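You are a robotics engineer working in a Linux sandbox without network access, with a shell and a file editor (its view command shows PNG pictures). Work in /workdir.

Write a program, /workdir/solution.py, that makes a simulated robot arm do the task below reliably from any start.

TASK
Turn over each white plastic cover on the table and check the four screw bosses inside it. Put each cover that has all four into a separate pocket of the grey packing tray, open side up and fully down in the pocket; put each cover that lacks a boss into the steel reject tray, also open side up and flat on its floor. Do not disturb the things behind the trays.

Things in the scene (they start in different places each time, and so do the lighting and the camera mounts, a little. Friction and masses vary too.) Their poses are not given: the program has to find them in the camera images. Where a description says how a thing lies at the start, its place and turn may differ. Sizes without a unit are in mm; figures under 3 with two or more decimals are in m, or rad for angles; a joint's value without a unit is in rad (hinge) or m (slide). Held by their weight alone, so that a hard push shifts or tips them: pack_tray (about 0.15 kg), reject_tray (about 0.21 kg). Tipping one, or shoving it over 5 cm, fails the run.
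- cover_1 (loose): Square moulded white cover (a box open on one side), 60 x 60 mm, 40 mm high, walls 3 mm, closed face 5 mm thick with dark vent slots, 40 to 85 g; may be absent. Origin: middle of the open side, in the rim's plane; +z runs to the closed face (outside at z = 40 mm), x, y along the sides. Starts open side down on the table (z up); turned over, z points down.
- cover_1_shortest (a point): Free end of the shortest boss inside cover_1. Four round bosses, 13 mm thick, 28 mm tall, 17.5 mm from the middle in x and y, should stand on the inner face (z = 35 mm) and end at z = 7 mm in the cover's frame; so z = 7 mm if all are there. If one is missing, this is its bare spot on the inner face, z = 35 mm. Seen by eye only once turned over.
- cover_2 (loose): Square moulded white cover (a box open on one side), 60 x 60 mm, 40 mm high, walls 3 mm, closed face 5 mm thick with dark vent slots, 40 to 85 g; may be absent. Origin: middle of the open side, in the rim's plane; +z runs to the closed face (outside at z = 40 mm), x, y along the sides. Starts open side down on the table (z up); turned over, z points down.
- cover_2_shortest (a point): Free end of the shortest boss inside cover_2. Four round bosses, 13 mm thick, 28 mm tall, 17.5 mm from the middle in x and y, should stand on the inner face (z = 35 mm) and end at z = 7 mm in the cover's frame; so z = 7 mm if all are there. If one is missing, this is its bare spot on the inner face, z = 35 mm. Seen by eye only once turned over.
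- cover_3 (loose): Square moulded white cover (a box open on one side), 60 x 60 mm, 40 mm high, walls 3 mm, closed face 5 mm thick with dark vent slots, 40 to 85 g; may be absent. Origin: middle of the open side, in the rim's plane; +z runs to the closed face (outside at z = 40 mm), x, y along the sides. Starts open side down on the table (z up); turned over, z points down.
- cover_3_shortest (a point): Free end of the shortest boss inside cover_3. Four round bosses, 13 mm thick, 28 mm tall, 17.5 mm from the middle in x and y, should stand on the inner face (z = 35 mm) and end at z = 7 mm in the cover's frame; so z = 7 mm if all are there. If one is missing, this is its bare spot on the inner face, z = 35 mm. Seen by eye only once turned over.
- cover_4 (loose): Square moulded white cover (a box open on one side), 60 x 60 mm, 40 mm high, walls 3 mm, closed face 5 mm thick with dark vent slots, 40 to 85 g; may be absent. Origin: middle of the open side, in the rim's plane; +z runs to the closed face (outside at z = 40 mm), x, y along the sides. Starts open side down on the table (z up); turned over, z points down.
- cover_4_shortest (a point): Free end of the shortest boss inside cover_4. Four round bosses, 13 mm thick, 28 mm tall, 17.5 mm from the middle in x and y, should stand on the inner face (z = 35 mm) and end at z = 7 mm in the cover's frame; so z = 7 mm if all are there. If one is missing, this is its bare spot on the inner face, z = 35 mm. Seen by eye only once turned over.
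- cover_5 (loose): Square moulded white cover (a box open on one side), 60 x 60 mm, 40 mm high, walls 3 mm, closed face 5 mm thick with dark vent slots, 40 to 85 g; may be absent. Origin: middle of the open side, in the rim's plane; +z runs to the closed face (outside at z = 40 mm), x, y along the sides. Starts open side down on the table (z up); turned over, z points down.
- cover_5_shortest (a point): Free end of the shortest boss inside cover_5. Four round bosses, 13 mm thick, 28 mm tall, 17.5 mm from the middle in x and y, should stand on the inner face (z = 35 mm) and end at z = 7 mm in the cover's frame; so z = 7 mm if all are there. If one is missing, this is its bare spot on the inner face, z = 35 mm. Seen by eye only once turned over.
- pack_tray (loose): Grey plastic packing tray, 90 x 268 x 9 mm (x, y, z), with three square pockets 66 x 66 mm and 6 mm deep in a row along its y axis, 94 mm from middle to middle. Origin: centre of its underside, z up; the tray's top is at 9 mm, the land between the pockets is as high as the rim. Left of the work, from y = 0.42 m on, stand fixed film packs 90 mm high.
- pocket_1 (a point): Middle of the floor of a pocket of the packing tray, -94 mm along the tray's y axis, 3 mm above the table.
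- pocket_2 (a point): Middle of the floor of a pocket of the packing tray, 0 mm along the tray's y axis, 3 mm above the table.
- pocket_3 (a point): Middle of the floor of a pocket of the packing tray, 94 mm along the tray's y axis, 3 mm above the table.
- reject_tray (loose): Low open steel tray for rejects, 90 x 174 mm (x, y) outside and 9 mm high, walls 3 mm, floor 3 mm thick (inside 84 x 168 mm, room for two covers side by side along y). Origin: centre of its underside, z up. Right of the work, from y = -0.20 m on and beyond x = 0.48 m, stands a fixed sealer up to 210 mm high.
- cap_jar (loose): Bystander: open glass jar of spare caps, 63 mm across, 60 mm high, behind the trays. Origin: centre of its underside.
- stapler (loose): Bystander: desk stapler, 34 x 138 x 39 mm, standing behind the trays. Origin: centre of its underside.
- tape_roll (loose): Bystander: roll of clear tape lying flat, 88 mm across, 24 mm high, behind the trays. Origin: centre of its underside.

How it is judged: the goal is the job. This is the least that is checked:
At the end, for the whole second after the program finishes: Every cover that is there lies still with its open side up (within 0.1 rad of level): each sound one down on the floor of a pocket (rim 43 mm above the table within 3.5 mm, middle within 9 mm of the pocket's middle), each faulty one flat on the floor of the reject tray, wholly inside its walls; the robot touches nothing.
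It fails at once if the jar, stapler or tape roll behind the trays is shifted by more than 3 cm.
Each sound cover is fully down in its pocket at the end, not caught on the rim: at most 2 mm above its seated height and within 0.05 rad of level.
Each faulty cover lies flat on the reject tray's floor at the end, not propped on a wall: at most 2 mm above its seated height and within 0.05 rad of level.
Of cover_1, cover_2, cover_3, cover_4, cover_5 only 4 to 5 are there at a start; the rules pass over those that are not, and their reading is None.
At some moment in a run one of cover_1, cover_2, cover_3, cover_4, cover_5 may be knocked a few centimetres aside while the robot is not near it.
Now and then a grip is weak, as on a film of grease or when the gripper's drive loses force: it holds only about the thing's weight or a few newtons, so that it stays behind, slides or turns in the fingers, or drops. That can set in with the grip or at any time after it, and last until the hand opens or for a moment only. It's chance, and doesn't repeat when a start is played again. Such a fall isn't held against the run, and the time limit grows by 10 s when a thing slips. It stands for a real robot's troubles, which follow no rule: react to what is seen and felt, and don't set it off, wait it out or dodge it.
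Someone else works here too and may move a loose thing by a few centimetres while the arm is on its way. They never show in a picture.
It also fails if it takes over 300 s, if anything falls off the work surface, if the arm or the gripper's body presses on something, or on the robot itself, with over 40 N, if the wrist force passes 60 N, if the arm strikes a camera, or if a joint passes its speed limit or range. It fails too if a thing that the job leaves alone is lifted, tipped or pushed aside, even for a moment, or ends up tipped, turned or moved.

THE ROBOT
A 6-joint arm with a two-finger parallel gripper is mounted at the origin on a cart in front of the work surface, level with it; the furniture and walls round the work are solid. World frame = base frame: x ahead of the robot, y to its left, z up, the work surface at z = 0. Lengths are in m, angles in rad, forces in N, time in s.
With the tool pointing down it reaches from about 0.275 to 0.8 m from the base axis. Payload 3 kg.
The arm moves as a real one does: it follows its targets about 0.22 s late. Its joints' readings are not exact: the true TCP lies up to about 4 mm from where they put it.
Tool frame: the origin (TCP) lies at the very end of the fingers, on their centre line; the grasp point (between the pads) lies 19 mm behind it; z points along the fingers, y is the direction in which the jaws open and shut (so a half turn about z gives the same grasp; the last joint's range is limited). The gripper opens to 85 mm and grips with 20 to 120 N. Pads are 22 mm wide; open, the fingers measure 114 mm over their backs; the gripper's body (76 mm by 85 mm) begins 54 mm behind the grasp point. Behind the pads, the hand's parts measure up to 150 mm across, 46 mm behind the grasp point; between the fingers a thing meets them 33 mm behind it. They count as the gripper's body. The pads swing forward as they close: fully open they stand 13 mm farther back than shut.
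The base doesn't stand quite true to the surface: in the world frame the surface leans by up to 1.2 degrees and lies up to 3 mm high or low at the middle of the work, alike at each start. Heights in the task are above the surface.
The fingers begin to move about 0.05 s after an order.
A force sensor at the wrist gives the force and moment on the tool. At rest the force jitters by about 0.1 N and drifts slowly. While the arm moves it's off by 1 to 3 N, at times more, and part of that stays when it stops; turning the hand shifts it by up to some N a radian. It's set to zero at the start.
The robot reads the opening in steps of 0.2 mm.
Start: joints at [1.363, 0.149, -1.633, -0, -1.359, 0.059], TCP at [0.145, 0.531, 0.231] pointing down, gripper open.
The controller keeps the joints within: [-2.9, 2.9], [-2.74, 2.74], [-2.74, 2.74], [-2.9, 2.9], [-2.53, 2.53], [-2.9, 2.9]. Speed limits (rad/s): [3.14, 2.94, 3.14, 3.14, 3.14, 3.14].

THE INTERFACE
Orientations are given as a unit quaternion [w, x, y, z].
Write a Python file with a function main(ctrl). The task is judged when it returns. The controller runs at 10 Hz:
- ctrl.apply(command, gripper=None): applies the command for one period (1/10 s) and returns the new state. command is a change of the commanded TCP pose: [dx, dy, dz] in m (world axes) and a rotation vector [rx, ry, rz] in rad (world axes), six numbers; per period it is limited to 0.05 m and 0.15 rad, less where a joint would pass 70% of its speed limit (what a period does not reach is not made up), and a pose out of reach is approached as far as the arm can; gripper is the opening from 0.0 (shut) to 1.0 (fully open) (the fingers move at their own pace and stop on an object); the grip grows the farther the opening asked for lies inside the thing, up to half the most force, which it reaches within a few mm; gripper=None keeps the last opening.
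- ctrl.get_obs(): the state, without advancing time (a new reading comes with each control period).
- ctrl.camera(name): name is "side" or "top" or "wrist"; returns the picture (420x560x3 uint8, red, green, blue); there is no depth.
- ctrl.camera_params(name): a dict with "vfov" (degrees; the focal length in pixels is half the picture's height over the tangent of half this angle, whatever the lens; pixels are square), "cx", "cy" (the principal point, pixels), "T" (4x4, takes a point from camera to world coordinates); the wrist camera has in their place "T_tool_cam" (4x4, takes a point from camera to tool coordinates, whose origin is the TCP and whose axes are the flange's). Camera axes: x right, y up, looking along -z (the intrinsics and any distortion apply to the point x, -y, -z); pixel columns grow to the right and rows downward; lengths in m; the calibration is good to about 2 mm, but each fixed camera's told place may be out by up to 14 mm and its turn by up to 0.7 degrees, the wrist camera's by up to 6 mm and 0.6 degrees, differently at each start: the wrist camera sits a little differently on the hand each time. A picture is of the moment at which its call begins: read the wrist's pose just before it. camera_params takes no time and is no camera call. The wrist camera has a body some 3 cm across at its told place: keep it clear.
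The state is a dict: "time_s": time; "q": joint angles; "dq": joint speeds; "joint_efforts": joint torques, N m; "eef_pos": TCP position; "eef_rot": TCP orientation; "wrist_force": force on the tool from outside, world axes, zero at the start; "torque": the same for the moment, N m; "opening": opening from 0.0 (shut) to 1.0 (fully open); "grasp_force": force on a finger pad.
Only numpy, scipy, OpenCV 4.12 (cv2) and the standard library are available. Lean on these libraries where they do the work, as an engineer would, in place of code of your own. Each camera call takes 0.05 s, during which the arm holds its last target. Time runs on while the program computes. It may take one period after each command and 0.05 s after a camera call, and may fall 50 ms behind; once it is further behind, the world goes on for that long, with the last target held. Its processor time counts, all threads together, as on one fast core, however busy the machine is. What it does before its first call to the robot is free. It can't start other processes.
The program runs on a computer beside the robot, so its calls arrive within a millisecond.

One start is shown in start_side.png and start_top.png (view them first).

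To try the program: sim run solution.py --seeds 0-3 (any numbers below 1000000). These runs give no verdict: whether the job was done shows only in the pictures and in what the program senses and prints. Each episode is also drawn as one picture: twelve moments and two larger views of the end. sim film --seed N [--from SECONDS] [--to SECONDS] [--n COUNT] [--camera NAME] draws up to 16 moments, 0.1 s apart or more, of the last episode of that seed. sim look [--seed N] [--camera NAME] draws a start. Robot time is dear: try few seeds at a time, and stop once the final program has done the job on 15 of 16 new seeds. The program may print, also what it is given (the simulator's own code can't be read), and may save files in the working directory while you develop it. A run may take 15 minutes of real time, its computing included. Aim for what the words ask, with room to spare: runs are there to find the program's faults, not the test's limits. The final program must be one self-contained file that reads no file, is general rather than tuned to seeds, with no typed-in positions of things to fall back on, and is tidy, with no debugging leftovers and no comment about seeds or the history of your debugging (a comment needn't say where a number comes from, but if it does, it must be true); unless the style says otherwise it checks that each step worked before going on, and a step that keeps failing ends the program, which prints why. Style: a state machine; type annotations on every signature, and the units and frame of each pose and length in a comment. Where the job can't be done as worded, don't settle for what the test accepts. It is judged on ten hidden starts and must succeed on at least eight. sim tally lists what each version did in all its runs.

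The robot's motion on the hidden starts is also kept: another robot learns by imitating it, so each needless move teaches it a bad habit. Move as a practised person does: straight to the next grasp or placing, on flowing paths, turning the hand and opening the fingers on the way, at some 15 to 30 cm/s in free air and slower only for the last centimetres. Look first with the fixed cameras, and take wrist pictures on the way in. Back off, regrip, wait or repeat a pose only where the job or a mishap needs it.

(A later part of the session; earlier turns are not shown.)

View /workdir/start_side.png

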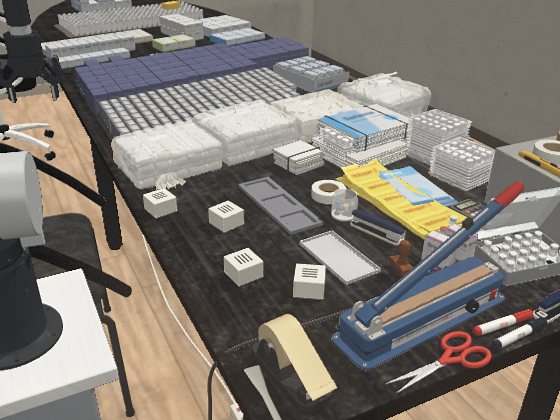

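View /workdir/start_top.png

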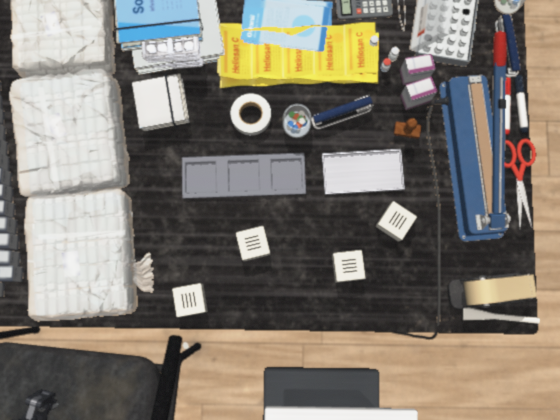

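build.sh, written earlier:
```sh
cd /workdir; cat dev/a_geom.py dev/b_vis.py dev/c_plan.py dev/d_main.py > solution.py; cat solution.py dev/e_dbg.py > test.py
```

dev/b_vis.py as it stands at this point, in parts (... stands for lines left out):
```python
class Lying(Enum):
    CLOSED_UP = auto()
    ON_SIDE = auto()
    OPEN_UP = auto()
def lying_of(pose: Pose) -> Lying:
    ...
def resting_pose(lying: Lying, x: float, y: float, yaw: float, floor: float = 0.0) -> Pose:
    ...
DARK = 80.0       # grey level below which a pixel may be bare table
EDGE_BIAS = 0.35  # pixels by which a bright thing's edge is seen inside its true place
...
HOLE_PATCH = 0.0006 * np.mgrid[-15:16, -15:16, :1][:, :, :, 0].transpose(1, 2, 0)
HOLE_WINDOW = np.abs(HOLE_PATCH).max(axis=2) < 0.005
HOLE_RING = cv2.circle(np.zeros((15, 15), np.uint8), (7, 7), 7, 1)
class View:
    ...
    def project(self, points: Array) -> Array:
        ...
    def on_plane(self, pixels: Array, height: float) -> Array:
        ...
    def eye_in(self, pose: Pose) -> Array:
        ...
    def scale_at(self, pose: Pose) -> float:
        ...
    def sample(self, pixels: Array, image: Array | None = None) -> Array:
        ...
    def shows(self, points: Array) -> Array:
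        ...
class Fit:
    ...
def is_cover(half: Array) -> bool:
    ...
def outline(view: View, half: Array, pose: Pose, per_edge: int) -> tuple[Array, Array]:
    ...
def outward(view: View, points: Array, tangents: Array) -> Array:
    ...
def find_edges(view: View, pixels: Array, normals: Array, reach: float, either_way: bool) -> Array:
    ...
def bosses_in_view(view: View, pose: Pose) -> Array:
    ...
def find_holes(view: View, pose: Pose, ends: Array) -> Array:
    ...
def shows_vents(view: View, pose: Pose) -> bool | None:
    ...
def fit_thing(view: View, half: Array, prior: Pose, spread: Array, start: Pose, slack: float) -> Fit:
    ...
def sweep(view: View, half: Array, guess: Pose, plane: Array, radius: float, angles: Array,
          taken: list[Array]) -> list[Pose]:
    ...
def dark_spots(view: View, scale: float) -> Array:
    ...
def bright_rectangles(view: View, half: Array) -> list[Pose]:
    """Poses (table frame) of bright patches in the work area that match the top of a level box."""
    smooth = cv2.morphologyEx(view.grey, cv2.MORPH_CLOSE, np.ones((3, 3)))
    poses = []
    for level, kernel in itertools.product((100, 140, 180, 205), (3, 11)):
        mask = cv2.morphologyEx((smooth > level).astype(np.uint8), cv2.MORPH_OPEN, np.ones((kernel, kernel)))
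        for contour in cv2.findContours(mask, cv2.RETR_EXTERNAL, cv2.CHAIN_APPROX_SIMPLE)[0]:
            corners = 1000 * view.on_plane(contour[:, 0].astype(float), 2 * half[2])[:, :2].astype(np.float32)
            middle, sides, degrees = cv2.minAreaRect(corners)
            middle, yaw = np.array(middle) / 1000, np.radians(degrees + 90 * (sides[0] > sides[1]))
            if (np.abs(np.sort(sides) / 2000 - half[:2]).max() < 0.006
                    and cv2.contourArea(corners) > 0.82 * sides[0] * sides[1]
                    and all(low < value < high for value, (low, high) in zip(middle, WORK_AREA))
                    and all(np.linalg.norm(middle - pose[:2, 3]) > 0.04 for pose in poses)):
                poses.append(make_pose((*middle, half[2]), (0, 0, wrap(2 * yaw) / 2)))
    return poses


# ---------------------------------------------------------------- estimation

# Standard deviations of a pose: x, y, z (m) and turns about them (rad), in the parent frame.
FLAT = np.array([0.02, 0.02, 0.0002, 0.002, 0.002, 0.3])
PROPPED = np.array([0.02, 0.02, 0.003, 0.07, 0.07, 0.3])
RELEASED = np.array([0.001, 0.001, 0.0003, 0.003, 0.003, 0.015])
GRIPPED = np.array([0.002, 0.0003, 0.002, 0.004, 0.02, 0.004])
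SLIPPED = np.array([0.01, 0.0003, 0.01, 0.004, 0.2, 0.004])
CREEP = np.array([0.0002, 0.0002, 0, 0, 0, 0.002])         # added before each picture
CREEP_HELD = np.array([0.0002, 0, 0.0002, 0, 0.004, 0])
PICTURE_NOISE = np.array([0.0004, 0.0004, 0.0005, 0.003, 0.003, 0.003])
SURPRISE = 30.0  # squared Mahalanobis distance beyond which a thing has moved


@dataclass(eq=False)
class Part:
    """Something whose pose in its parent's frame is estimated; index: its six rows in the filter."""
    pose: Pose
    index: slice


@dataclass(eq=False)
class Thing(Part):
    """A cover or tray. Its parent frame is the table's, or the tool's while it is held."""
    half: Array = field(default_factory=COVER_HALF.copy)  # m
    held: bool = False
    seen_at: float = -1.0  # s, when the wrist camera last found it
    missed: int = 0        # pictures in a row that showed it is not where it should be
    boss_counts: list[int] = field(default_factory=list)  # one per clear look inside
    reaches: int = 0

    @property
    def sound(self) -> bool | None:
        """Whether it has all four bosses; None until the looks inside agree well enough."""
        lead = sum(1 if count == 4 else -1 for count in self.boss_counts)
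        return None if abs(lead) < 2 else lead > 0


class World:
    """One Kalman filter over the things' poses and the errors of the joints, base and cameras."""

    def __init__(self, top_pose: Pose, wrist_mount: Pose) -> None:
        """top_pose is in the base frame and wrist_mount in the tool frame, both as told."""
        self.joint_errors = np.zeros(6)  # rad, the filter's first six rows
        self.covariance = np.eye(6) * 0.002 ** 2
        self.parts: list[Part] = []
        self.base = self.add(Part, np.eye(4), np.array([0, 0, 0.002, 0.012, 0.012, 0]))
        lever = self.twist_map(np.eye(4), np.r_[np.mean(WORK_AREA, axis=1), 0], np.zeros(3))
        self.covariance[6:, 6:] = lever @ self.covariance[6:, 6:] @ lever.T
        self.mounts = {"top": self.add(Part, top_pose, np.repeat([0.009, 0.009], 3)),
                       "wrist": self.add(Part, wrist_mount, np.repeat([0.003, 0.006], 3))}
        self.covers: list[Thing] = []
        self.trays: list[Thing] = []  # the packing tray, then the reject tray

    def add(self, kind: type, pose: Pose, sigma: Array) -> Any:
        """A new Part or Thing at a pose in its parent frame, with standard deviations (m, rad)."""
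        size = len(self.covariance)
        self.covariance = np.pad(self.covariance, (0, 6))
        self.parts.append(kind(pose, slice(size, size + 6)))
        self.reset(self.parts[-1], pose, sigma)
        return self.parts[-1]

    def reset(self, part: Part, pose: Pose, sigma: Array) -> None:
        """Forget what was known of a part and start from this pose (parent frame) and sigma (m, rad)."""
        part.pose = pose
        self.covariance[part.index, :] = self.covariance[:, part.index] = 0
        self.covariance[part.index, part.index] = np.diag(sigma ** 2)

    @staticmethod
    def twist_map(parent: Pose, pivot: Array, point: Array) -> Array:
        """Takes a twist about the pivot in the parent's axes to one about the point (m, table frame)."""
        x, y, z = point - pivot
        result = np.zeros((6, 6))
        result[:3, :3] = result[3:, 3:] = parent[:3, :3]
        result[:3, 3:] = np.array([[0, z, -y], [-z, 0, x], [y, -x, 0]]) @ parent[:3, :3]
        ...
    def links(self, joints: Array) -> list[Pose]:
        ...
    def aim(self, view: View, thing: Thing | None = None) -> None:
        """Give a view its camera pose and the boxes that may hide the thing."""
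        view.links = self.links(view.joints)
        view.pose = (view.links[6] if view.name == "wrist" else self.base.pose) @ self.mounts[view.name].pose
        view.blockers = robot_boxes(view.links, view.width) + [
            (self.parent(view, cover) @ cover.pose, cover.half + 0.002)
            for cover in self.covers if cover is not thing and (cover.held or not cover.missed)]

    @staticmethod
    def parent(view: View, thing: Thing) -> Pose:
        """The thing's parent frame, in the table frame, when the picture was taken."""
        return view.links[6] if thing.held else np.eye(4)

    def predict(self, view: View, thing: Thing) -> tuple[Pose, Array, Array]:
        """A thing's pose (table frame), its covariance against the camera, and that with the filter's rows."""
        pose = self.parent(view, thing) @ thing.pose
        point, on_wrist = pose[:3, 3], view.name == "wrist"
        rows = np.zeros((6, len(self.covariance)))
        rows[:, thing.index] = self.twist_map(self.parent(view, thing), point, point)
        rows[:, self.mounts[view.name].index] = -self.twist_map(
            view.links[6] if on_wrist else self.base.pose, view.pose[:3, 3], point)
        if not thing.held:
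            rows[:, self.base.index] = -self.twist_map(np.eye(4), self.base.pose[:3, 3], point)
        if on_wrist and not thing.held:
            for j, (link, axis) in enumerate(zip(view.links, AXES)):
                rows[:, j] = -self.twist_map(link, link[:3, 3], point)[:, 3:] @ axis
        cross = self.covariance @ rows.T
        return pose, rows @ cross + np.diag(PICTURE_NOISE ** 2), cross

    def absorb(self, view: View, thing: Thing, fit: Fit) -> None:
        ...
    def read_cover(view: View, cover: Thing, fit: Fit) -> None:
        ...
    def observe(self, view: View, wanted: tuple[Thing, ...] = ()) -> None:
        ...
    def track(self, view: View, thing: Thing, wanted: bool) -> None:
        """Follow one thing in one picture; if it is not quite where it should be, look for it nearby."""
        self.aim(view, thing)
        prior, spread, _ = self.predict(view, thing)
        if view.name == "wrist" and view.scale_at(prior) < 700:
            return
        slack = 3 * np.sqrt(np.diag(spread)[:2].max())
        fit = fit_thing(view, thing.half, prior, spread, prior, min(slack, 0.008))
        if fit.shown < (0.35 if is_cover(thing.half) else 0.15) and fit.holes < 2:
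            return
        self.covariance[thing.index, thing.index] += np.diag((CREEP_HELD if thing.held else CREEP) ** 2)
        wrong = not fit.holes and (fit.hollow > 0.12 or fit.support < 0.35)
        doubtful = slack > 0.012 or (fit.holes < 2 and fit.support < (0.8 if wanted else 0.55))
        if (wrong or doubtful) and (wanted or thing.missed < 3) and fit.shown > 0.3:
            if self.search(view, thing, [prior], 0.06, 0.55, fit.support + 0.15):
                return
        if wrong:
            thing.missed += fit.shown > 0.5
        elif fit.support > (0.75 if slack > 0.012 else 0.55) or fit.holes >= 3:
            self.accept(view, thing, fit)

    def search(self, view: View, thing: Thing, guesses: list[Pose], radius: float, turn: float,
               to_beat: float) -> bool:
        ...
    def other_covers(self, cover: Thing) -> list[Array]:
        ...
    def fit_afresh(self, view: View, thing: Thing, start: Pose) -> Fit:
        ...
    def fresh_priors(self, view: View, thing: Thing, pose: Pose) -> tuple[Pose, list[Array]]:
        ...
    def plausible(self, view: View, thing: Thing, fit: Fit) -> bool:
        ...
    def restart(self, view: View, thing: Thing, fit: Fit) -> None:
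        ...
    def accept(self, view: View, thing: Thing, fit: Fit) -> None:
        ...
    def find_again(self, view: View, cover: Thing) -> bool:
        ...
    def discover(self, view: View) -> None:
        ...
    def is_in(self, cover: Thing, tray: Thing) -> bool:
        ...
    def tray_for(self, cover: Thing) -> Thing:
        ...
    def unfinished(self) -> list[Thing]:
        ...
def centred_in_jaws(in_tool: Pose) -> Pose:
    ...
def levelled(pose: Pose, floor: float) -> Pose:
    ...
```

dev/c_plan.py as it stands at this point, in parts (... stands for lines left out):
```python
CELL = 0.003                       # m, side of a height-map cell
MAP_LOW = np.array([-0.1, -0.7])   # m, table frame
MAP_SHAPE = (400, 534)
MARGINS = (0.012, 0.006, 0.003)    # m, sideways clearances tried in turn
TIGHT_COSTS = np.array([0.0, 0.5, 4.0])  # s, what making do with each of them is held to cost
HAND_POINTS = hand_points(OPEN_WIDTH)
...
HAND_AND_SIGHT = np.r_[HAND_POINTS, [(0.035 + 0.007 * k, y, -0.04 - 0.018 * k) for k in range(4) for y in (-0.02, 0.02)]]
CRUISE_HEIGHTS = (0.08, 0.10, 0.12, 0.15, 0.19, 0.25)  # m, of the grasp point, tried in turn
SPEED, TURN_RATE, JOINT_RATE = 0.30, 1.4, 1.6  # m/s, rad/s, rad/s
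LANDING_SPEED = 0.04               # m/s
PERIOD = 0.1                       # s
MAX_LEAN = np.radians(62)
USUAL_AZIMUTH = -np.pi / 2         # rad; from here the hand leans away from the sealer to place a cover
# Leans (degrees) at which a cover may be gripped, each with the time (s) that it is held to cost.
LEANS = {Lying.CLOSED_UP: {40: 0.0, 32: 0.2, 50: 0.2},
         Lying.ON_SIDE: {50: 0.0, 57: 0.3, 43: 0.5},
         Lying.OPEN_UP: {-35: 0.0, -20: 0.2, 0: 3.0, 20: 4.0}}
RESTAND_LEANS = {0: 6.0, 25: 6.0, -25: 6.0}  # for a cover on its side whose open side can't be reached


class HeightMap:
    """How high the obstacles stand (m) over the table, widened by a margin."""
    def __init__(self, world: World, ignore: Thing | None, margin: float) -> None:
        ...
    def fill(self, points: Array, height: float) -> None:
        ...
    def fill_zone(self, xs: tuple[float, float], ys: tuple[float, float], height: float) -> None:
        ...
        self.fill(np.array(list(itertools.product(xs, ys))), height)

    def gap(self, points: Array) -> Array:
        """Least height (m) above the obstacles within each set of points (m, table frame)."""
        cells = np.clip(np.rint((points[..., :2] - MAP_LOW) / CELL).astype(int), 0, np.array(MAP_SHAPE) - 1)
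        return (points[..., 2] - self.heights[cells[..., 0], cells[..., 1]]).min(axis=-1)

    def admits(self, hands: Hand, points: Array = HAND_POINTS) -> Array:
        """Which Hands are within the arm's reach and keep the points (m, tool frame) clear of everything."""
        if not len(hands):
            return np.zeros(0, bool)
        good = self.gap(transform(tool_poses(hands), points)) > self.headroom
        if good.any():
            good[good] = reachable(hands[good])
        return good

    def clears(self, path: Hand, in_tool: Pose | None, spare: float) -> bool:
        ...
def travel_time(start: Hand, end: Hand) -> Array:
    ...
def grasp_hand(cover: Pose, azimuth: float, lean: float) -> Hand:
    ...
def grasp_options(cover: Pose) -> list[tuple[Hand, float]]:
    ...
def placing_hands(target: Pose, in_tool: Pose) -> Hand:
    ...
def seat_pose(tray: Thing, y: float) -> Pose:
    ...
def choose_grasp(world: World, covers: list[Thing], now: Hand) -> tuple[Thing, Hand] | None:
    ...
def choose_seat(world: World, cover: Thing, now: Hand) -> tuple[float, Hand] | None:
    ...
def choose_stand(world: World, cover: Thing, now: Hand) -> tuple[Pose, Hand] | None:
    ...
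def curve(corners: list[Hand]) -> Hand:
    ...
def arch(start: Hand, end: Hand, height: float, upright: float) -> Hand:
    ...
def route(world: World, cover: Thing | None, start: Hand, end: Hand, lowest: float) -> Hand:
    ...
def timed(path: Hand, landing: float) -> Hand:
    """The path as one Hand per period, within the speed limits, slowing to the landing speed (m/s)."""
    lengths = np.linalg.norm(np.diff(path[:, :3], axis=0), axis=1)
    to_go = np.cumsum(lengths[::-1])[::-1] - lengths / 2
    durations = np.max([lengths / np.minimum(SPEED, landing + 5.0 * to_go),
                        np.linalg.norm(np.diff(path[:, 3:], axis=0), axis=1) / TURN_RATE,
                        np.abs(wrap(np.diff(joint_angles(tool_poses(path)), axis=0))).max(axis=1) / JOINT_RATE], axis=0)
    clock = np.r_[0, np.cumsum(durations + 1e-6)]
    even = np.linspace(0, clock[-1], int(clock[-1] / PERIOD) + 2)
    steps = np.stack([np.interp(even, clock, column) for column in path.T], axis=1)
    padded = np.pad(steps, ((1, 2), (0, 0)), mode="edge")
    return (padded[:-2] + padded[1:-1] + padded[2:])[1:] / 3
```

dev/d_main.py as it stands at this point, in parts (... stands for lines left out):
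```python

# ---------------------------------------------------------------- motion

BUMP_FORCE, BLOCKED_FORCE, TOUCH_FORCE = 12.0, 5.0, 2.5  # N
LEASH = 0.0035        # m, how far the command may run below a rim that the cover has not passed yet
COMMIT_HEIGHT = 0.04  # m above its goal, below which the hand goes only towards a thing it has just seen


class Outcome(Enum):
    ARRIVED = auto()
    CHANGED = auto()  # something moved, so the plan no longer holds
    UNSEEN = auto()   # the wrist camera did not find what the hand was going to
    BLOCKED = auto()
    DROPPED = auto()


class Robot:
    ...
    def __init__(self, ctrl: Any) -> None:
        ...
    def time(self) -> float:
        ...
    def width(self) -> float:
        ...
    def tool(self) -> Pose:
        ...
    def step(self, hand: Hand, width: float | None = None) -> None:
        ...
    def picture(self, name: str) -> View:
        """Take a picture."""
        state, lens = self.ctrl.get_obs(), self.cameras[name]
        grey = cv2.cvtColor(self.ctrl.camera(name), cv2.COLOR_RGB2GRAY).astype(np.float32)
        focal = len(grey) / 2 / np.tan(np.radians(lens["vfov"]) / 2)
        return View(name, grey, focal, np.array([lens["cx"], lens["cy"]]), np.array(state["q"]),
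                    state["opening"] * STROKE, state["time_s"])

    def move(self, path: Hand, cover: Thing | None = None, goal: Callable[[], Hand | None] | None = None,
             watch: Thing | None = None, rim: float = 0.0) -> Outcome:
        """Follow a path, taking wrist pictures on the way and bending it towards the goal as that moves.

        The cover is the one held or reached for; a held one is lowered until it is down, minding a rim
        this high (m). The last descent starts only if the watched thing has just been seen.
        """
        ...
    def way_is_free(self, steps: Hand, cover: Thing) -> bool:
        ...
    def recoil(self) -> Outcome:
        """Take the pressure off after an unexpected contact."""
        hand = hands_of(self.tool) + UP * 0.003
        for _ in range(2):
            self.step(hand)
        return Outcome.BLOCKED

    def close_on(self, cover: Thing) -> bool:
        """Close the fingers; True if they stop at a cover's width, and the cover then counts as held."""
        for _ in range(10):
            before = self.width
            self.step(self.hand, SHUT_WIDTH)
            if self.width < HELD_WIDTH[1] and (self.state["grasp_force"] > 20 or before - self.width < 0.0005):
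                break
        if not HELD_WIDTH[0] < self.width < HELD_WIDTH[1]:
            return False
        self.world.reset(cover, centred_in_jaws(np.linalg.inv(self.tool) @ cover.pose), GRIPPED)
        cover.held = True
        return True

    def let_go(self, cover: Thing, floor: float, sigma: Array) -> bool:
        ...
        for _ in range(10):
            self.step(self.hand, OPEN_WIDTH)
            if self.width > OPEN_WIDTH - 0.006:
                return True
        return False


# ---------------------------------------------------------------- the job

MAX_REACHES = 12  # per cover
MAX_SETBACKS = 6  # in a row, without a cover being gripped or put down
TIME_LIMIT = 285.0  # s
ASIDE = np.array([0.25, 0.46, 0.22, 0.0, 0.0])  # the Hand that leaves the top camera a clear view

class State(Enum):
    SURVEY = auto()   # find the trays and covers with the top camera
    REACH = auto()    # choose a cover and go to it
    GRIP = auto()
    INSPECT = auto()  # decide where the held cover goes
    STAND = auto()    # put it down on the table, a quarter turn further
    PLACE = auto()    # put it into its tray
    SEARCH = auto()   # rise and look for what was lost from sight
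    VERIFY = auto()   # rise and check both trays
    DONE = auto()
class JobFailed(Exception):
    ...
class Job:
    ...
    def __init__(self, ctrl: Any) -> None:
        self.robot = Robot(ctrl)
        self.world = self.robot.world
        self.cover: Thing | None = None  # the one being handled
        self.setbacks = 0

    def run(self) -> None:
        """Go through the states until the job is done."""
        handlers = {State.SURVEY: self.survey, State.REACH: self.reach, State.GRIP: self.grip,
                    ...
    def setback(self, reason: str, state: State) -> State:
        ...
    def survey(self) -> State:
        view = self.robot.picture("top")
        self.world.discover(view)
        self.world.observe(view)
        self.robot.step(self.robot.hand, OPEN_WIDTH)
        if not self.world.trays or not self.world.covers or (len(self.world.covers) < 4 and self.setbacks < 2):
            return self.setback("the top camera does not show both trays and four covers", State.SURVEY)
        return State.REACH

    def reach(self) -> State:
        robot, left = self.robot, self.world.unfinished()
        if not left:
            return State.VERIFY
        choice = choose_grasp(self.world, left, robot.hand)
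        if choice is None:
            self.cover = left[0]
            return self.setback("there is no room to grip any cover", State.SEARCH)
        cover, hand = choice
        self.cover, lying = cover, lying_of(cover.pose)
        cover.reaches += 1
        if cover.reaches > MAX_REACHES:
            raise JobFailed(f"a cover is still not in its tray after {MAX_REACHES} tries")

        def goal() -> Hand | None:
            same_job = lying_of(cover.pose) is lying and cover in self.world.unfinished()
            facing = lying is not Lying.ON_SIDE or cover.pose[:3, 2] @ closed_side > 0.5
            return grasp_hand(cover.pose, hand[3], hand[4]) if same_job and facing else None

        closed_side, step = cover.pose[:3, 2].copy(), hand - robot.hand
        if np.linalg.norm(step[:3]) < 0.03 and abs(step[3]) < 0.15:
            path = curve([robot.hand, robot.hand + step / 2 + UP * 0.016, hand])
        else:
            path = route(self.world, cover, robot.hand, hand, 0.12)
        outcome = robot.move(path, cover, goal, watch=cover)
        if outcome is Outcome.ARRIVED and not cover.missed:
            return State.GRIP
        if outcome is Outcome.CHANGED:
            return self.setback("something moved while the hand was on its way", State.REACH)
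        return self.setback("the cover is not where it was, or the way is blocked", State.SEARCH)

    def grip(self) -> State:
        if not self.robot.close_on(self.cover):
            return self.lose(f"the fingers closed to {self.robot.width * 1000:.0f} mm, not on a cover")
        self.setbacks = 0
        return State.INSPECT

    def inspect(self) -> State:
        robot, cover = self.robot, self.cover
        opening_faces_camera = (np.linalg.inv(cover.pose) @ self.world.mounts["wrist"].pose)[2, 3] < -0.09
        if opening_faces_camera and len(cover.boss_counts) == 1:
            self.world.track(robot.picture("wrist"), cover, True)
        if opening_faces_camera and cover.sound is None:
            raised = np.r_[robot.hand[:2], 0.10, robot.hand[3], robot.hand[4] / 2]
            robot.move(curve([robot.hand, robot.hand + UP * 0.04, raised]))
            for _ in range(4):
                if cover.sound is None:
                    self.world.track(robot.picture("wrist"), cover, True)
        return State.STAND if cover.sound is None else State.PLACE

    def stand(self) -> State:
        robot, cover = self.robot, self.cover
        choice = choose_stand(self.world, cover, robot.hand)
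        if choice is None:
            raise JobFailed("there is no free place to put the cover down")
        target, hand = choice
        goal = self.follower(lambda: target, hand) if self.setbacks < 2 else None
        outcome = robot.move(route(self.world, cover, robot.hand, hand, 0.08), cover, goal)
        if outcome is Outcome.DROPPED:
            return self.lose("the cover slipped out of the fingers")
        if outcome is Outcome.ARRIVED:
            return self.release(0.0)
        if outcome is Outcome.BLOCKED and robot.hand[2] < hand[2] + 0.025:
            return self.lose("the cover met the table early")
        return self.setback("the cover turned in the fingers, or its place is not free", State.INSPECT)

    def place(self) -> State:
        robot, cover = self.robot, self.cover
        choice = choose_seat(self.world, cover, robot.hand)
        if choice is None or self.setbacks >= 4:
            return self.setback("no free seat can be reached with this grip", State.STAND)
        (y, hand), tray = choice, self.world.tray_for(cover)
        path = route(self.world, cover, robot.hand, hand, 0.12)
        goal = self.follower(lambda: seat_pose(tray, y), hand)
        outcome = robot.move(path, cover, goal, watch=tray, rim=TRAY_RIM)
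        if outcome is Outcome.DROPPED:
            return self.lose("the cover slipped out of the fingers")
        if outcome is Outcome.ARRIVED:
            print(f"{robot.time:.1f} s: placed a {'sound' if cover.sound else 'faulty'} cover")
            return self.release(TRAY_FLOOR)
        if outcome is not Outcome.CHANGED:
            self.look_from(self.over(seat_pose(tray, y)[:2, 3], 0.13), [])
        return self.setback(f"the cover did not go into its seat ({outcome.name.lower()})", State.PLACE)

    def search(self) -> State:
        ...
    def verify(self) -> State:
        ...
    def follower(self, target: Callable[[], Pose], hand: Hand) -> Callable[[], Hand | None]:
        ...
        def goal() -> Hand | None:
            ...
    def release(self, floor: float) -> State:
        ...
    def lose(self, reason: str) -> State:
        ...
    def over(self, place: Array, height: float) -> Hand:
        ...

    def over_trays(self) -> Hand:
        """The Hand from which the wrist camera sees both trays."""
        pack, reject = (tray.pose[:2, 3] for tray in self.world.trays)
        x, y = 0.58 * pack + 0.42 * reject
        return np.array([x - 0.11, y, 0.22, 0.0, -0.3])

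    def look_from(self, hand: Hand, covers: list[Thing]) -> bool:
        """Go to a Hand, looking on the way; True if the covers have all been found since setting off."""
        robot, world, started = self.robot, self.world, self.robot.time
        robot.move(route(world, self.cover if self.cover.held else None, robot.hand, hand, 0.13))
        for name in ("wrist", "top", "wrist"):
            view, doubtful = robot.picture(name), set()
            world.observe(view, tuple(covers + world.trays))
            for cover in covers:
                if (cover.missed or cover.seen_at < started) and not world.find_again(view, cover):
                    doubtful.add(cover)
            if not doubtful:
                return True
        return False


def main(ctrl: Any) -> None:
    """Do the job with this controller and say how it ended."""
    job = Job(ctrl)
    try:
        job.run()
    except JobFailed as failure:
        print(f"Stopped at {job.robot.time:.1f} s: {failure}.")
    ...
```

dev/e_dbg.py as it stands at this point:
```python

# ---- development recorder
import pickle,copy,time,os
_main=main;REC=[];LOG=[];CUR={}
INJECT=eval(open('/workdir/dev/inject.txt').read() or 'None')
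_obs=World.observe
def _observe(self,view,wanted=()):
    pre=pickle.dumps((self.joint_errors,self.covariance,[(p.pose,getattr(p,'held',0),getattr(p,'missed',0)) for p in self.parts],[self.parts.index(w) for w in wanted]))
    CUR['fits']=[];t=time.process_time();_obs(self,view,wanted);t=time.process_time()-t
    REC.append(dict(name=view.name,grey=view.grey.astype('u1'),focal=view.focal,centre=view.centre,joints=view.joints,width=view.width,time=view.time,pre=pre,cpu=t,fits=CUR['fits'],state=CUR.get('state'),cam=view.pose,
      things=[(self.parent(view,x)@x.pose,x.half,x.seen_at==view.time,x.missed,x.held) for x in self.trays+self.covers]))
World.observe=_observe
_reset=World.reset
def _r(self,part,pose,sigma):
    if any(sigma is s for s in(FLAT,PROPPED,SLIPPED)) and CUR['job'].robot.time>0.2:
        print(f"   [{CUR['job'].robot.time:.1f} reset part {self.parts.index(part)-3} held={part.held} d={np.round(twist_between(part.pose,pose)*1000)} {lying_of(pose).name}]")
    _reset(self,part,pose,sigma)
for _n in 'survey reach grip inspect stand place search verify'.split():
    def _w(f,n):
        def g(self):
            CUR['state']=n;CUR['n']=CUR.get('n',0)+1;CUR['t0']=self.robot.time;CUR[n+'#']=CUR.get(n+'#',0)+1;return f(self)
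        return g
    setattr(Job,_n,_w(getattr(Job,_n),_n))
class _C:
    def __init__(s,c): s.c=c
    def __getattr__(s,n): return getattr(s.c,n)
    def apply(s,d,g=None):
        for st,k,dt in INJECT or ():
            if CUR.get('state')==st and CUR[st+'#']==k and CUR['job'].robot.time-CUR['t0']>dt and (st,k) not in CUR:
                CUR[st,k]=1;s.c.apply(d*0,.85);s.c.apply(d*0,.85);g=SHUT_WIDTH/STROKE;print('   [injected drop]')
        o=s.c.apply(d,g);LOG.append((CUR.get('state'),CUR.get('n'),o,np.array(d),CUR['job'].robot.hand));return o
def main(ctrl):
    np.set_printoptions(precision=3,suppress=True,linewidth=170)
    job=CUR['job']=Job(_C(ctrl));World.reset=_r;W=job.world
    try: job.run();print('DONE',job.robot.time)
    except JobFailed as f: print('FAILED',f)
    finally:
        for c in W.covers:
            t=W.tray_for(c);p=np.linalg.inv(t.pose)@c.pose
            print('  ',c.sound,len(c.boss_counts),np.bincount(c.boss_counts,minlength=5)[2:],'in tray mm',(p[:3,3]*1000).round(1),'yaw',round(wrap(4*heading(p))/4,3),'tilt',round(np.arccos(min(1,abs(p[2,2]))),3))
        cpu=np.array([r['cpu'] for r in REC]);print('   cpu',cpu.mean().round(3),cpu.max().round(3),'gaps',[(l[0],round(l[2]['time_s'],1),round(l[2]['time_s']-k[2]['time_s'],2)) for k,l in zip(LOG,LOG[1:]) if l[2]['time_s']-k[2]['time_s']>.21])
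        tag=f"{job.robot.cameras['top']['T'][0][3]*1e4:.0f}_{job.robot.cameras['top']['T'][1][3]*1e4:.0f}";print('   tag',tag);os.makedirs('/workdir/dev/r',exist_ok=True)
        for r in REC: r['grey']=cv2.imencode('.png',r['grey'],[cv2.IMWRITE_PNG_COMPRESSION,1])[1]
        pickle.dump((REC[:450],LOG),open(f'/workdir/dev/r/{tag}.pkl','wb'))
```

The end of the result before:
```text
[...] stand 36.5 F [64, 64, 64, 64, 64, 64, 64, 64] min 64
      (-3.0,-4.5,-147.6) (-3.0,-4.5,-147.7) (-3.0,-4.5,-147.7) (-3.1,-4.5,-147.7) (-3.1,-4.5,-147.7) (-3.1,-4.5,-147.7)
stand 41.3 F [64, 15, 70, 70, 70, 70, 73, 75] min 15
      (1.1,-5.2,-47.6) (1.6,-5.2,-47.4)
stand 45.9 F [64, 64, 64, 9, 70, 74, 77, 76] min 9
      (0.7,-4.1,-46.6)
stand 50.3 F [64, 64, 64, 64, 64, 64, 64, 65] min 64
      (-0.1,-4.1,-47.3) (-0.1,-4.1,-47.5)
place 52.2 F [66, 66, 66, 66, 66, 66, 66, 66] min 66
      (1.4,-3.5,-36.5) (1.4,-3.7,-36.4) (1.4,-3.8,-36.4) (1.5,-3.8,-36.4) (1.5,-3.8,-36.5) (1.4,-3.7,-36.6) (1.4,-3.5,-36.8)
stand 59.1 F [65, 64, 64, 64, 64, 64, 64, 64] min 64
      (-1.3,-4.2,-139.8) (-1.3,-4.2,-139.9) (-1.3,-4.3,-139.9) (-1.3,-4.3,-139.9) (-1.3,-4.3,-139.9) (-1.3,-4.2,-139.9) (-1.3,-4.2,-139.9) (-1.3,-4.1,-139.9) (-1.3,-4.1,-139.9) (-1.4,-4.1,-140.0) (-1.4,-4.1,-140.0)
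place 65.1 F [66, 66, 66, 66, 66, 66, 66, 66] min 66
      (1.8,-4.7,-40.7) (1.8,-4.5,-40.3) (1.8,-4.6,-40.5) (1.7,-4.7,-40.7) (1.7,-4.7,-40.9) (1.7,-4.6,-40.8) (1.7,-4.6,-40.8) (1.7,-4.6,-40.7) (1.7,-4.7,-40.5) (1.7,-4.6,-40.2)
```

```bash
cd /workdir; cat > dev/sub.py <<'E'
def sub(f,*pairs):
    s=open(f).read()
    for a,b in pairs:
        assert a in s,a
        s=s.replace(a,b)
    open(f,'w').write(s)
def cut(f,a,b,new):
    s=open(f).read();i=s.index(a);j=s.index(b,i);open(f,'w').write(s[:i]+new+s[j:])
E
python3 - <<'E'
import sys;sys.path.insert(0,'dev')
from sub import *
sub('dev/b_vis.py',
("CREEP_HELD = np.array([0.0002, 0, 0.0002, 0, 0.004, 0])","CREEP_HELD = np.array([0.0003, 0, 0.0003, 0, 0.006, 0])"),
("np.diag(PICTURE_NOISE ** 2), cross","np.diag((PICTURE_NOISE * (0.4 if thing.held else 1.0)) ** 2), cross"),
("        self.covariance[thing.index, thing.index] += np.diag((CREEP_HELD if thing.held else CREEP) ** 2)\n","        self.loosen(thing, CREEP_HELD if thing.held else CREEP)\n"),
("    @staticmethod\n    def twist_map",'''    def loosen(self, part: Part, sigma: Array) -> None:
        """Allow for a part's having moved by about sigma (m, rad, parent frame)."""
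        self.covariance[part.index, part.index] += np.diag(sigma ** 2)

    @staticmethod
    def twist_map'''))
sub('dev/c_plan.py',("{50: 0.0, 57: 0.3, 43: 0.5}","{50: 0.0, 57: 0.3, 43: 2.5}"),
("padded = np.pad(steps, ((1, 2), (0, 0)), mode=\"edge\")\n    return (padded[:-2] + padded[1:-1] + padded[2:])[1:] / 3","padded = np.pad(steps, ((1, 2), (0, 0)), mode=\"edge\")\n    return (padded[:-2] + padded[1:-1] + padded[2:]) / 3"))
cut('dev/d_main.py',"    def move(self","    def close_on","")
cut('dev/d_main.py',"BUMP_FORCE,","class Outcome",'''BUMP_FORCE, BLOCKED_FORCE, TOUCH_FORCE = 12.0, 5.0, 2.5  # N
LEASH = 0.0033         # m, how far the command may run below a height at which a held cover may touch
GUARD_HEIGHT = 0.006   # m above its goal at which a held cover may touch: a tray's rim, or a slight slip
SEATED_HEIGHT = 0.003  # m above its goal within which a touch means that the cover is down
COMMIT_HEIGHT = 0.04   # m above its goal below which the hand goes only towards a thing seen on the way


''')
sub('dev/d_main.py',("# ---------------------------------------------------------------- the job",'''class Move:
    """One flowing move along a path, with wrist pictures on the way that bend it towards a moving goal.

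    The cover is the one held or reached for; a held one is lowered until it is down. The last descent
    starts only once the watched thing has been seen.
    """

    def __init__(self, robot: Robot, path: Hand, cover: Thing | None = None,
                 goal: Callable[[], Hand | None] | None = None, watch: Thing | None = None) -> None:
        self.robot, self.cover, self.goal, self.watch = robot, cover, goal, watch
        self.carrying = cover is not None and cover.held
        self.steps: Hand = timed(path, SPEED / 2 if cover is None else LANDING_SPEED)  # still to command
        self.end: Hand = path[-1]
        self.started = robot.time                     # s
        self.slipped_at = robot.time                  # s, when the held cover may last have shifted
        self.idle_force = robot.state["wrist_force"]  # N, base frame: the reading with nothing touched
        self.waited = 0                               # periods without progress along the path

    @property
    def high_steps(self) -> int:
        """How many steps are left before the last descent."""
        return int(np.sum(np.maximum.accumulate(self.steps[::-1, 2]) > self.end[2] + COMMIT_HEIGHT))

    @property
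    def error(self) -> Hand:
        """Where the hand is, less the goal (m, rad)."""
        return hands_of(self.robot.tool) - self.end

    def run(self) -> Outcome:
        """Make the move. Each picture is worked on in the period after the one in which it was taken."""
        view, since_picture = None, 1
        for tick in itertools.count():
            before = self.robot.state
            self.robot.step(self.next_hand())
            slipping = self.carrying and tick > 0 and self.feel_slip(before)
            outcome = self.feel(tick) or (self.steer(view) if view else None)
            if outcome:
                return outcome
            landing = self.carrying and not self.high_steps and self.error[2] < 0.018
            since_picture += 1
            due = since_picture >= (2 if self.high_steps <= 5 or slipping else 3)
            view = self.robot.picture("wrist") if due and not (landing and self.sure_of_grip()) else None
            since_picture *= view is None

    def sure_of_grip(self) -> bool:
        """Whether the held cover has been seen since it may last have shifted."""
        return self.cover.seen_at > self.slipped_at

    def next_hand(self) -> Hand:
        """The Hand to command now: the next on the path, unless the last descent has to wait or go gently."""
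        hand, high, watch = self.steps[0], self.high_steps, self.watch
        unseen = watch is not None and (watch.missed > 0 or watch.seen_at < self.started - 0.5)
        if len(self.steps) == 1 or (high == 1 and unseen):
            self.waited += 1
        else:
            self.steps, self.waited = self.steps[1:], 0
        if self.carrying and not high:
            guard = GUARD_HEIGHT if self.sure_of_grip() else 3 * GUARD_HEIGHT
            hand = hand.copy()
            hand[2] = max(hand[2] - 0.002, self.end[2] + min(self.error[2], guard) - LEASH)
        return hand

    def feel_slip(self, before: dict[str, Any]) -> bool:
        """Whether the grip has changed since the reading before; if so the cover is looked for afresh."""
        now = self.robot.state
        if abs(now["grasp_force"] - before["grasp_force"]) < 3.5 and abs(now["opening"] - before["opening"]) < 0.004:
            return False
        self.robot.world.loosen(self.cover, 0.25 * SLIPPED * [1, 0, 1, 0, 1, 0])
        self.slipped_at = self.robot.time
        return True

    def feel(self, tick: int) -> Outcome | None:
        """How the move ends, if it does now, going by the joints, the fingers and the wrist force."""
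        robot, error, descending = self.robot, self.error, not self.high_steps
        if self.carrying and robot.width < HELD_WIDTH[0]:
            return Outcome.DROPPED
        push = robot.state["wrist_force"] - self.idle_force
        if tick < 4:  # the grip's own push on the table dies away first
            self.idle_force = robot.state["wrist_force"]
            return None
        if self.carrying and descending:
            if error[2] < 0.0006 or (push[2] > TOUCH_FORCE and error[2] < SEATED_HEIGHT):
                return Outcome.ARRIVED
            if push[2] > BLOCKED_FORCE and error[2] < 3 * GUARD_HEIGHT:
                return self.recoil()
        if np.linalg.norm(push) > BUMP_FORCE:
            return self.recoil()
        if error[2] > 3 * GUARD_HEIGHT:
            self.idle_force = self.idle_force + 0.3 * push
        if not self.carrying and descending and self.waited:
            slop = 1.0 if self.cover else 4.0
            if np.linalg.norm(error[:3]) < 0.0035 * slop and np.abs(error[3:]).max() < 0.035 * slop:
                return Outcome.ARRIVED
        if self.waited > 6 and not descending:
            return Outcome.UNSEEN
        if self.waited > 30:
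            robot.command = link_poses(robot.state["q"])[6]
            return self.recoil()
        return None

    def steer(self, view: View) -> Outcome | None:
        """Learn from a picture and bend the rest of the path to the goal; CHANGED if that won't do."""
        self.robot.world.observe(view, tuple(thing for thing in (self.cover, self.watch) if thing))
        end, high = self.goal() if self.goal else self.end, self.high_steps
        if end is None:
            return Outcome.CHANGED
        shift = end - self.end
        if np.linalg.norm(shift[:3]) + 0.05 * np.abs(shift[3:]).max() > 0.008 + 0.02 * high:
            return Outcome.CHANGED
        ramp = np.minimum(np.arange(1, len(self.steps) + 1) / min(max(high, 2), len(self.steps)), 1.0)
        self.steps, self.end = self.steps + ramp[:, None] * shift, end
        return Outcome.CHANGED if self.goal and high and not self.way_is_free() else None

    def way_is_free(self) -> bool:
        """Whether the rest of the path is still clear, going by where things are now."""
        heights, in_tool = HeightMap(self.robot.world, self.cover, 0.0), self.cover.pose if self.carrying else None
        if self.carrying and heights.gap(transform(tool_poses(self.end) @ in_tool, BOX_POINTS * COVER_HALF)) < -0.015:
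            return False
        return bool(heights.admits(self.end[None], leeway=0.1)[0]) and heights.clears(self.steps, in_tool, 0.0)

    def recoil(self) -> Outcome:
        """Take the pressure off after an unexpected contact."""
        hand = hands_of(self.robot.tool) + UP * 0.004
        for _ in range(2):
            self.robot.step(hand)
        return Outcome.BLOCKED


# ---------------------------------------------------------------- the job'''),
("robot.move(path, cover, goal, watch=cover)","Move(robot, path, cover, goal, watch=cover).run()"),
("robot.move(curve([robot.hand, robot.hand + UP * 0.04, raised]))","Move(robot, curve([robot.hand, robot.hand + UP * 0.04, raised])).run()"),
("robot.move(route(self.world, cover, robot.hand, hand, 0.08), cover, goal)","Move(robot, route(self.world, cover, robot.hand, hand, 0.08), cover, goal).run()"),
("robot.move(path, cover, goal, watch=tray, rim=TRAY_RIM)","Move(robot, path, cover, goal, watch=tray).run()"),
("        self.robot.step(self.robot.hand, OPEN_WIDTH)\n        if not self.world.trays","        if not self.world.trays"),
("self.robot.step(self.next_hand())","self.robot.step(self.next_hand(), OPEN_WIDTH if self.cover and not self.carrying else None)"),
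("""        self.setbacks = 0
        return State.REACH
""","""        self.setbacks = 0
        if floor and self.world.unfinished():
            self.world.observe(self.robot.picture("top"))
        return State.REACH
"""))
cut('dev/d_main.py',"    def look_from","def main",'''    def look_from(self, hand: Hand, covers: list[Thing]) -> bool:
        """Go to a Hand, looking on the way, and look again from there; True if the covers are all found."""
        robot, world = self.robot, self.world
        Move(robot, route(world, self.cover if self.cover.held else None, robot.hand, hand, 0.13)).run()
        doubtful = covers
        for name in ("wrist", "wrist", "top"):
            view = robot.picture(name)
            world.observe(view, tuple(doubtful + world.trays))
            doubtful = [cover for cover in doubtful if cover.seen_at < view.time and not world.find_again(view, cover)]
            if not doubtful:
                return True
        for cover in doubtful:
            cover.missed += 1
        return False


''')
sub('dev/c_plan.py',("points: Array = HAND_POINTS) -> Array:","points: Array = HAND_POINTS, leeway: float = 0.0) -> Array:"),("good[good] = reachable(hands[good])","good[good] = reachable(hands[good], leeway)"),
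("Which Hands are within the arm's reach and keep","Which Hands are reachable (leeway in rad) and keep"))
sub('dev/e_dbg.py',("LOG.append((CUR.get('state'),CUR.get('n'),o,np.array(d),CUR['job'].robot.hand))","LOG.append((CUR.get('state'),CUR.get('n'),o,np.array(d),CUR['job'].robot.hand))"),
("class _C:","""_lg=Robot.let_go
def _letgo(self,cover,floor,sigma):
    if floor:
        p=np.linalg.inv(self.world.tray_for(cover).pose)@self.tool@cover.pose;CUR.setdefault('rel',{})[cover]=((p[:3,3]*1000).round(1),round(np.arccos(min(1,abs(p[2,2]))),3),self.state['wrist_force'][2].round())
    return _lg(self,cover,floor,sigma)
Robot.let_go=_letgo
class _C:"""),
("abs(p[2,2]))),3))\n        cpu","abs(p[2,2]))),3),'released',*CUR.get('rel',{}).get(c,()))\n        cpu"))
E
sh dev/build.sh; sim run test.py --seeds 4-7
```

```text
seed 4: ran (69.63 s, 1.02 s of it while the program computed)
  peaks (forces smoothed over 0.04 s; joint_speed as a share of its limit): {'wrist_N': 25.2, 'joint_speed': 0.48}
  printed:
    14.4 s: placed a sound cover
    26.2 s: placed a faulty cover
       [34.6 reset part 3 held=True d=[  -1.    0.   -1.   -0. -101.   -0.] ON_SIDE]
    37.8 s: placed a sound cover
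    50.9 s: placed a sound cover
       [63.0 reset part 1 held=False d=[-5.  0. -0.  1. -3. -0.] CLOSED_UP]
    64.9 s: placed a faulty cover
    DONE 67.35
       True 22 [ 0  0 22] in tray mm [ 0.9  0.9 17.4] yaw -0.008 tilt 0.001 released [ 0.2  0.1 18.2] 0.001 6.0
       True 34 [ 0  0 34] in tray mm [  0.7 -92.6  17.4] yaw -0.003 tilt 0.003 released [  0.2 -93.8  18.6] 0.001 -1.0
       False 14 [ 0 14  0] in tray mm [  0.2 -41.6  18.1] yaw -0.002 tilt 0.001 released [  0.3 -41.8  19.1] 0.002 5.0
       False 22 [ 1 21  0] in tray mm [ 0.3 42.7 17.7] yaw -0.008 tilt 0.003 released [ 0.1 42.2 18.6] 0.003 -1.0
       True 17 [ 0  0 17] in tray mm [ 0.3 94.6 17.8] yaw -0.002 tilt 0.001 released [ 0.2 94.2 17.9] 0.0 -1.0
       cpu 0.023 0.271 gaps []
       tag 3793_1471
seed 5: ran (52.95 s, 0.6 s of it while the program computed)
  peaks (forces smoothed over 0.04 s; joint_speed as a share of its limit): {'wrist_N': 15.76, 'joint_speed': 0.48}
  printed:
       [4.8 reset part 0 held=False d=[ 6.  5.  0.  0. -0.  6.] CLOSED_UP]
       [5.3 reset part 1 held=False d=[  9. -10.  -0.   0.   0.   5.] CLOSED_UP]
    11.9 s: placed a sound cover
       [12.1 reset part 1 held=False d=[-6. 10. -0. -2. -0. -2.] CLOSED_UP]
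    23.1 s: placed a faulty cover
    35.4 s: placed a sound cover
       [37.5 reset part 0 held=False d=[-1.  4. -0.  2. -3. -2.] CLOSED_UP]
       [40.3 reset part 0 held=False d=[ 4. -2. -0.  1.  0. -1.] CLOSED_UP]
       [45.6 reset part 0 held=False d=[-3. -1. -0.  0. -0.  2.] CLOSED_UP]
    48.7 s: placed a faulty cover
    DONE 51.125
       True 21 [ 0  0 21] in tray mm [ 0.9  0.3 18. ] yaw -0.01 tilt 0.004 released [-0.   0.1 19.1] 0.007 4.0
       False 15 [ 0 15  0] in tray mm [  0.7 -41.8  18.2] yaw -0.001 tilt 0.005 released [  0.1 -41.7  18.9] 0.005 6.0
       True 23 [ 0  0 23] in tray mm [ -0.5 -93.9  18.1] yaw -0.002 tilt 0.003 released [  0.2 -93.8  19.4] 0.005 3.0
       False 24 [ 0 24  0] in tray mm [ 0.5 42.6 17.7] yaw -0.004 tilt 0.002 released [ 0.  42.3 18.9] 0.002 -1.0
       cpu 0.032 0.284 gaps []
       tag 3562_1462
seed 6: ran (88.43 s, 0.97 s of it while the program computed)
  peaks (forces smoothed over 0.04 s; joint_speed as a share of its limit): {'wrist_N': 21.26, 'joint_speed': 0.47}; upsets: ['cover_1 knocked at 21.8 s']
  printed:
    11.7 s: placed a sound cover
    15.2 s: the cover turned in the fingers, or its place is not free
       [15.3 reset part 5 held=True d=[  492.   147.    19. -2270.  1388.   824.] CLOSED_UP]
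    15.6 s: the cover slipped out of the fingers
       [22.1 reset part 4 held=False d=[ 5. 23. -0.  0.  0.  1.] CLOSED_UP]
       [22.3 reset part 4 held=False d=[10. 42. -0.  0. -0. -2.] CLOSED_UP]
    27.4 s: placed a sound cover
       [31.7 reset part 3 held=True d=[  428.    41.    20.  2902.   136. -1102.] CLOSED_UP]
    32.0 s: the cover slipped out of the fingers
    44.7 s: placed a faulty cover
    59.8 s: placed a faulty cover
       [62.1 reset part 0 held=False d=[ 0.  4. -1.  0. -1. -1.] CLOSED_UP]
       [72.1 reset part 0 held=False d=[-4. -4. -0.  9.  1.  9.] CLOSED_UP]
    73.9 s: placed a sound cover
       [75.9 reset part 5 held=False d=[ 5.  4.  2. -6.  0. -4.] OPEN_UP]
    76.6 s: a cover is out of its seat
    81.9 s: the cover did not go into its seat (unseen)
    83.9 s: placed a sound cover
    DONE 86.2333
       True 13 [ 0  0 13] in tray mm [ 0.6  2.6 16.8] yaw 0.004 tilt 0.007 released [-0.1  0.1 18.8] 0.002 -0.0
       False 30 [ 2 28  0] in tray mm [ 0.3 43.7 17.6] yaw -0.002 tilt 0.005 released [ 0.4 42.1 18.8] 0.001 -0.0
       True 16 [ 0  0 16] in tray mm [ 1.  93.2 17.2] yaw -0.007 tilt 0.002 released [ 0.8 92.7 18.3] 0.001 0.0
       True 46 [ 0  0 46] in tray mm [  0.1 -93.3  17. ] yaw 0.002 tilt 0.001 released [ -0.1 -93.8  17.8] 0.004 -1.0
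       False 22 [ 0 22  0] in tray mm [  0.2 -40.4  17.6] yaw 0.005 tilt 0.003 released [  0.1 -41.6  18.2] 0.005 -1.0
       cpu 0.027 0.294 gaps []
       tag 3604_1295
seed 7: ran (61.33 s, 0.57 s of it while the program computed)
  peaks (forces smoothed over 0.04 s; joint_speed as a share of its limit): {'wrist_N': 21.51, 'joint_speed': 0.47}; upsets: ['cover_2 knocked at 51.8 s']
  printed:
    12.2 s: placed a sound cover
    24.1 s: placed a sound cover
       [33.4 reset part 4 held=True d=[  1.   0.   2.   1. 164.  -2.] CLOSED_UP]
    36.8 s: the cover did not go into its seat (blocked)
    38.6 s: placed a faulty cover
       [39.2 reset part 4 held=False d=[-0.  7.  0.  0.  0. -6.] OPEN_UP]
    49.8 s: placed a faulty cover
       [52.0 reset part 4 held=False d=[-15.  -6.   0.   0.   1.  -1.] OPEN_UP]
    52.1 s: a cover is out of its seat
    57.2 s: placed a faulty cover
    DONE 59.4833
       True 20 [ 0  0 20] in tray mm [ 0.3  1.  17.5] yaw -0.002 tilt 0.001 released [-0.   0.3 18.6] 0.001 -0.0
       True 25 [ 0  2 23] in tray mm [  0.4 -93.5  17.7] yaw 0.003 tilt 0.001 released [ -0.  -93.7  18.4] 0.002 -1.0
       False 33 [ 0 33  0] in tray mm [ 0.6 45.5 17.6] yaw 0.001 tilt 0.002 released [ 0.3 43.5 18.3] 0.001 2.0
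       False 25 [ 0 25  0] in tray mm [  1.2 -38.6  17.7] yaw 0.001 tilt 0.003 released [  0.6 -41.7  19.3] 0.001 4.0
       cpu 0.025 0.285 gaps []
       tag 3747_1548
seed 4 drawn, picture: /workdir/pics/film_12_4.png
seed 5 drawn, picture: /workdir/pics/film_12_5.png
seed 6 drawn, picture: /workdir/pics/film_12_6.png
seed 7 drawn, picture: /workdir/pics/film_12_7.png
4 run
```

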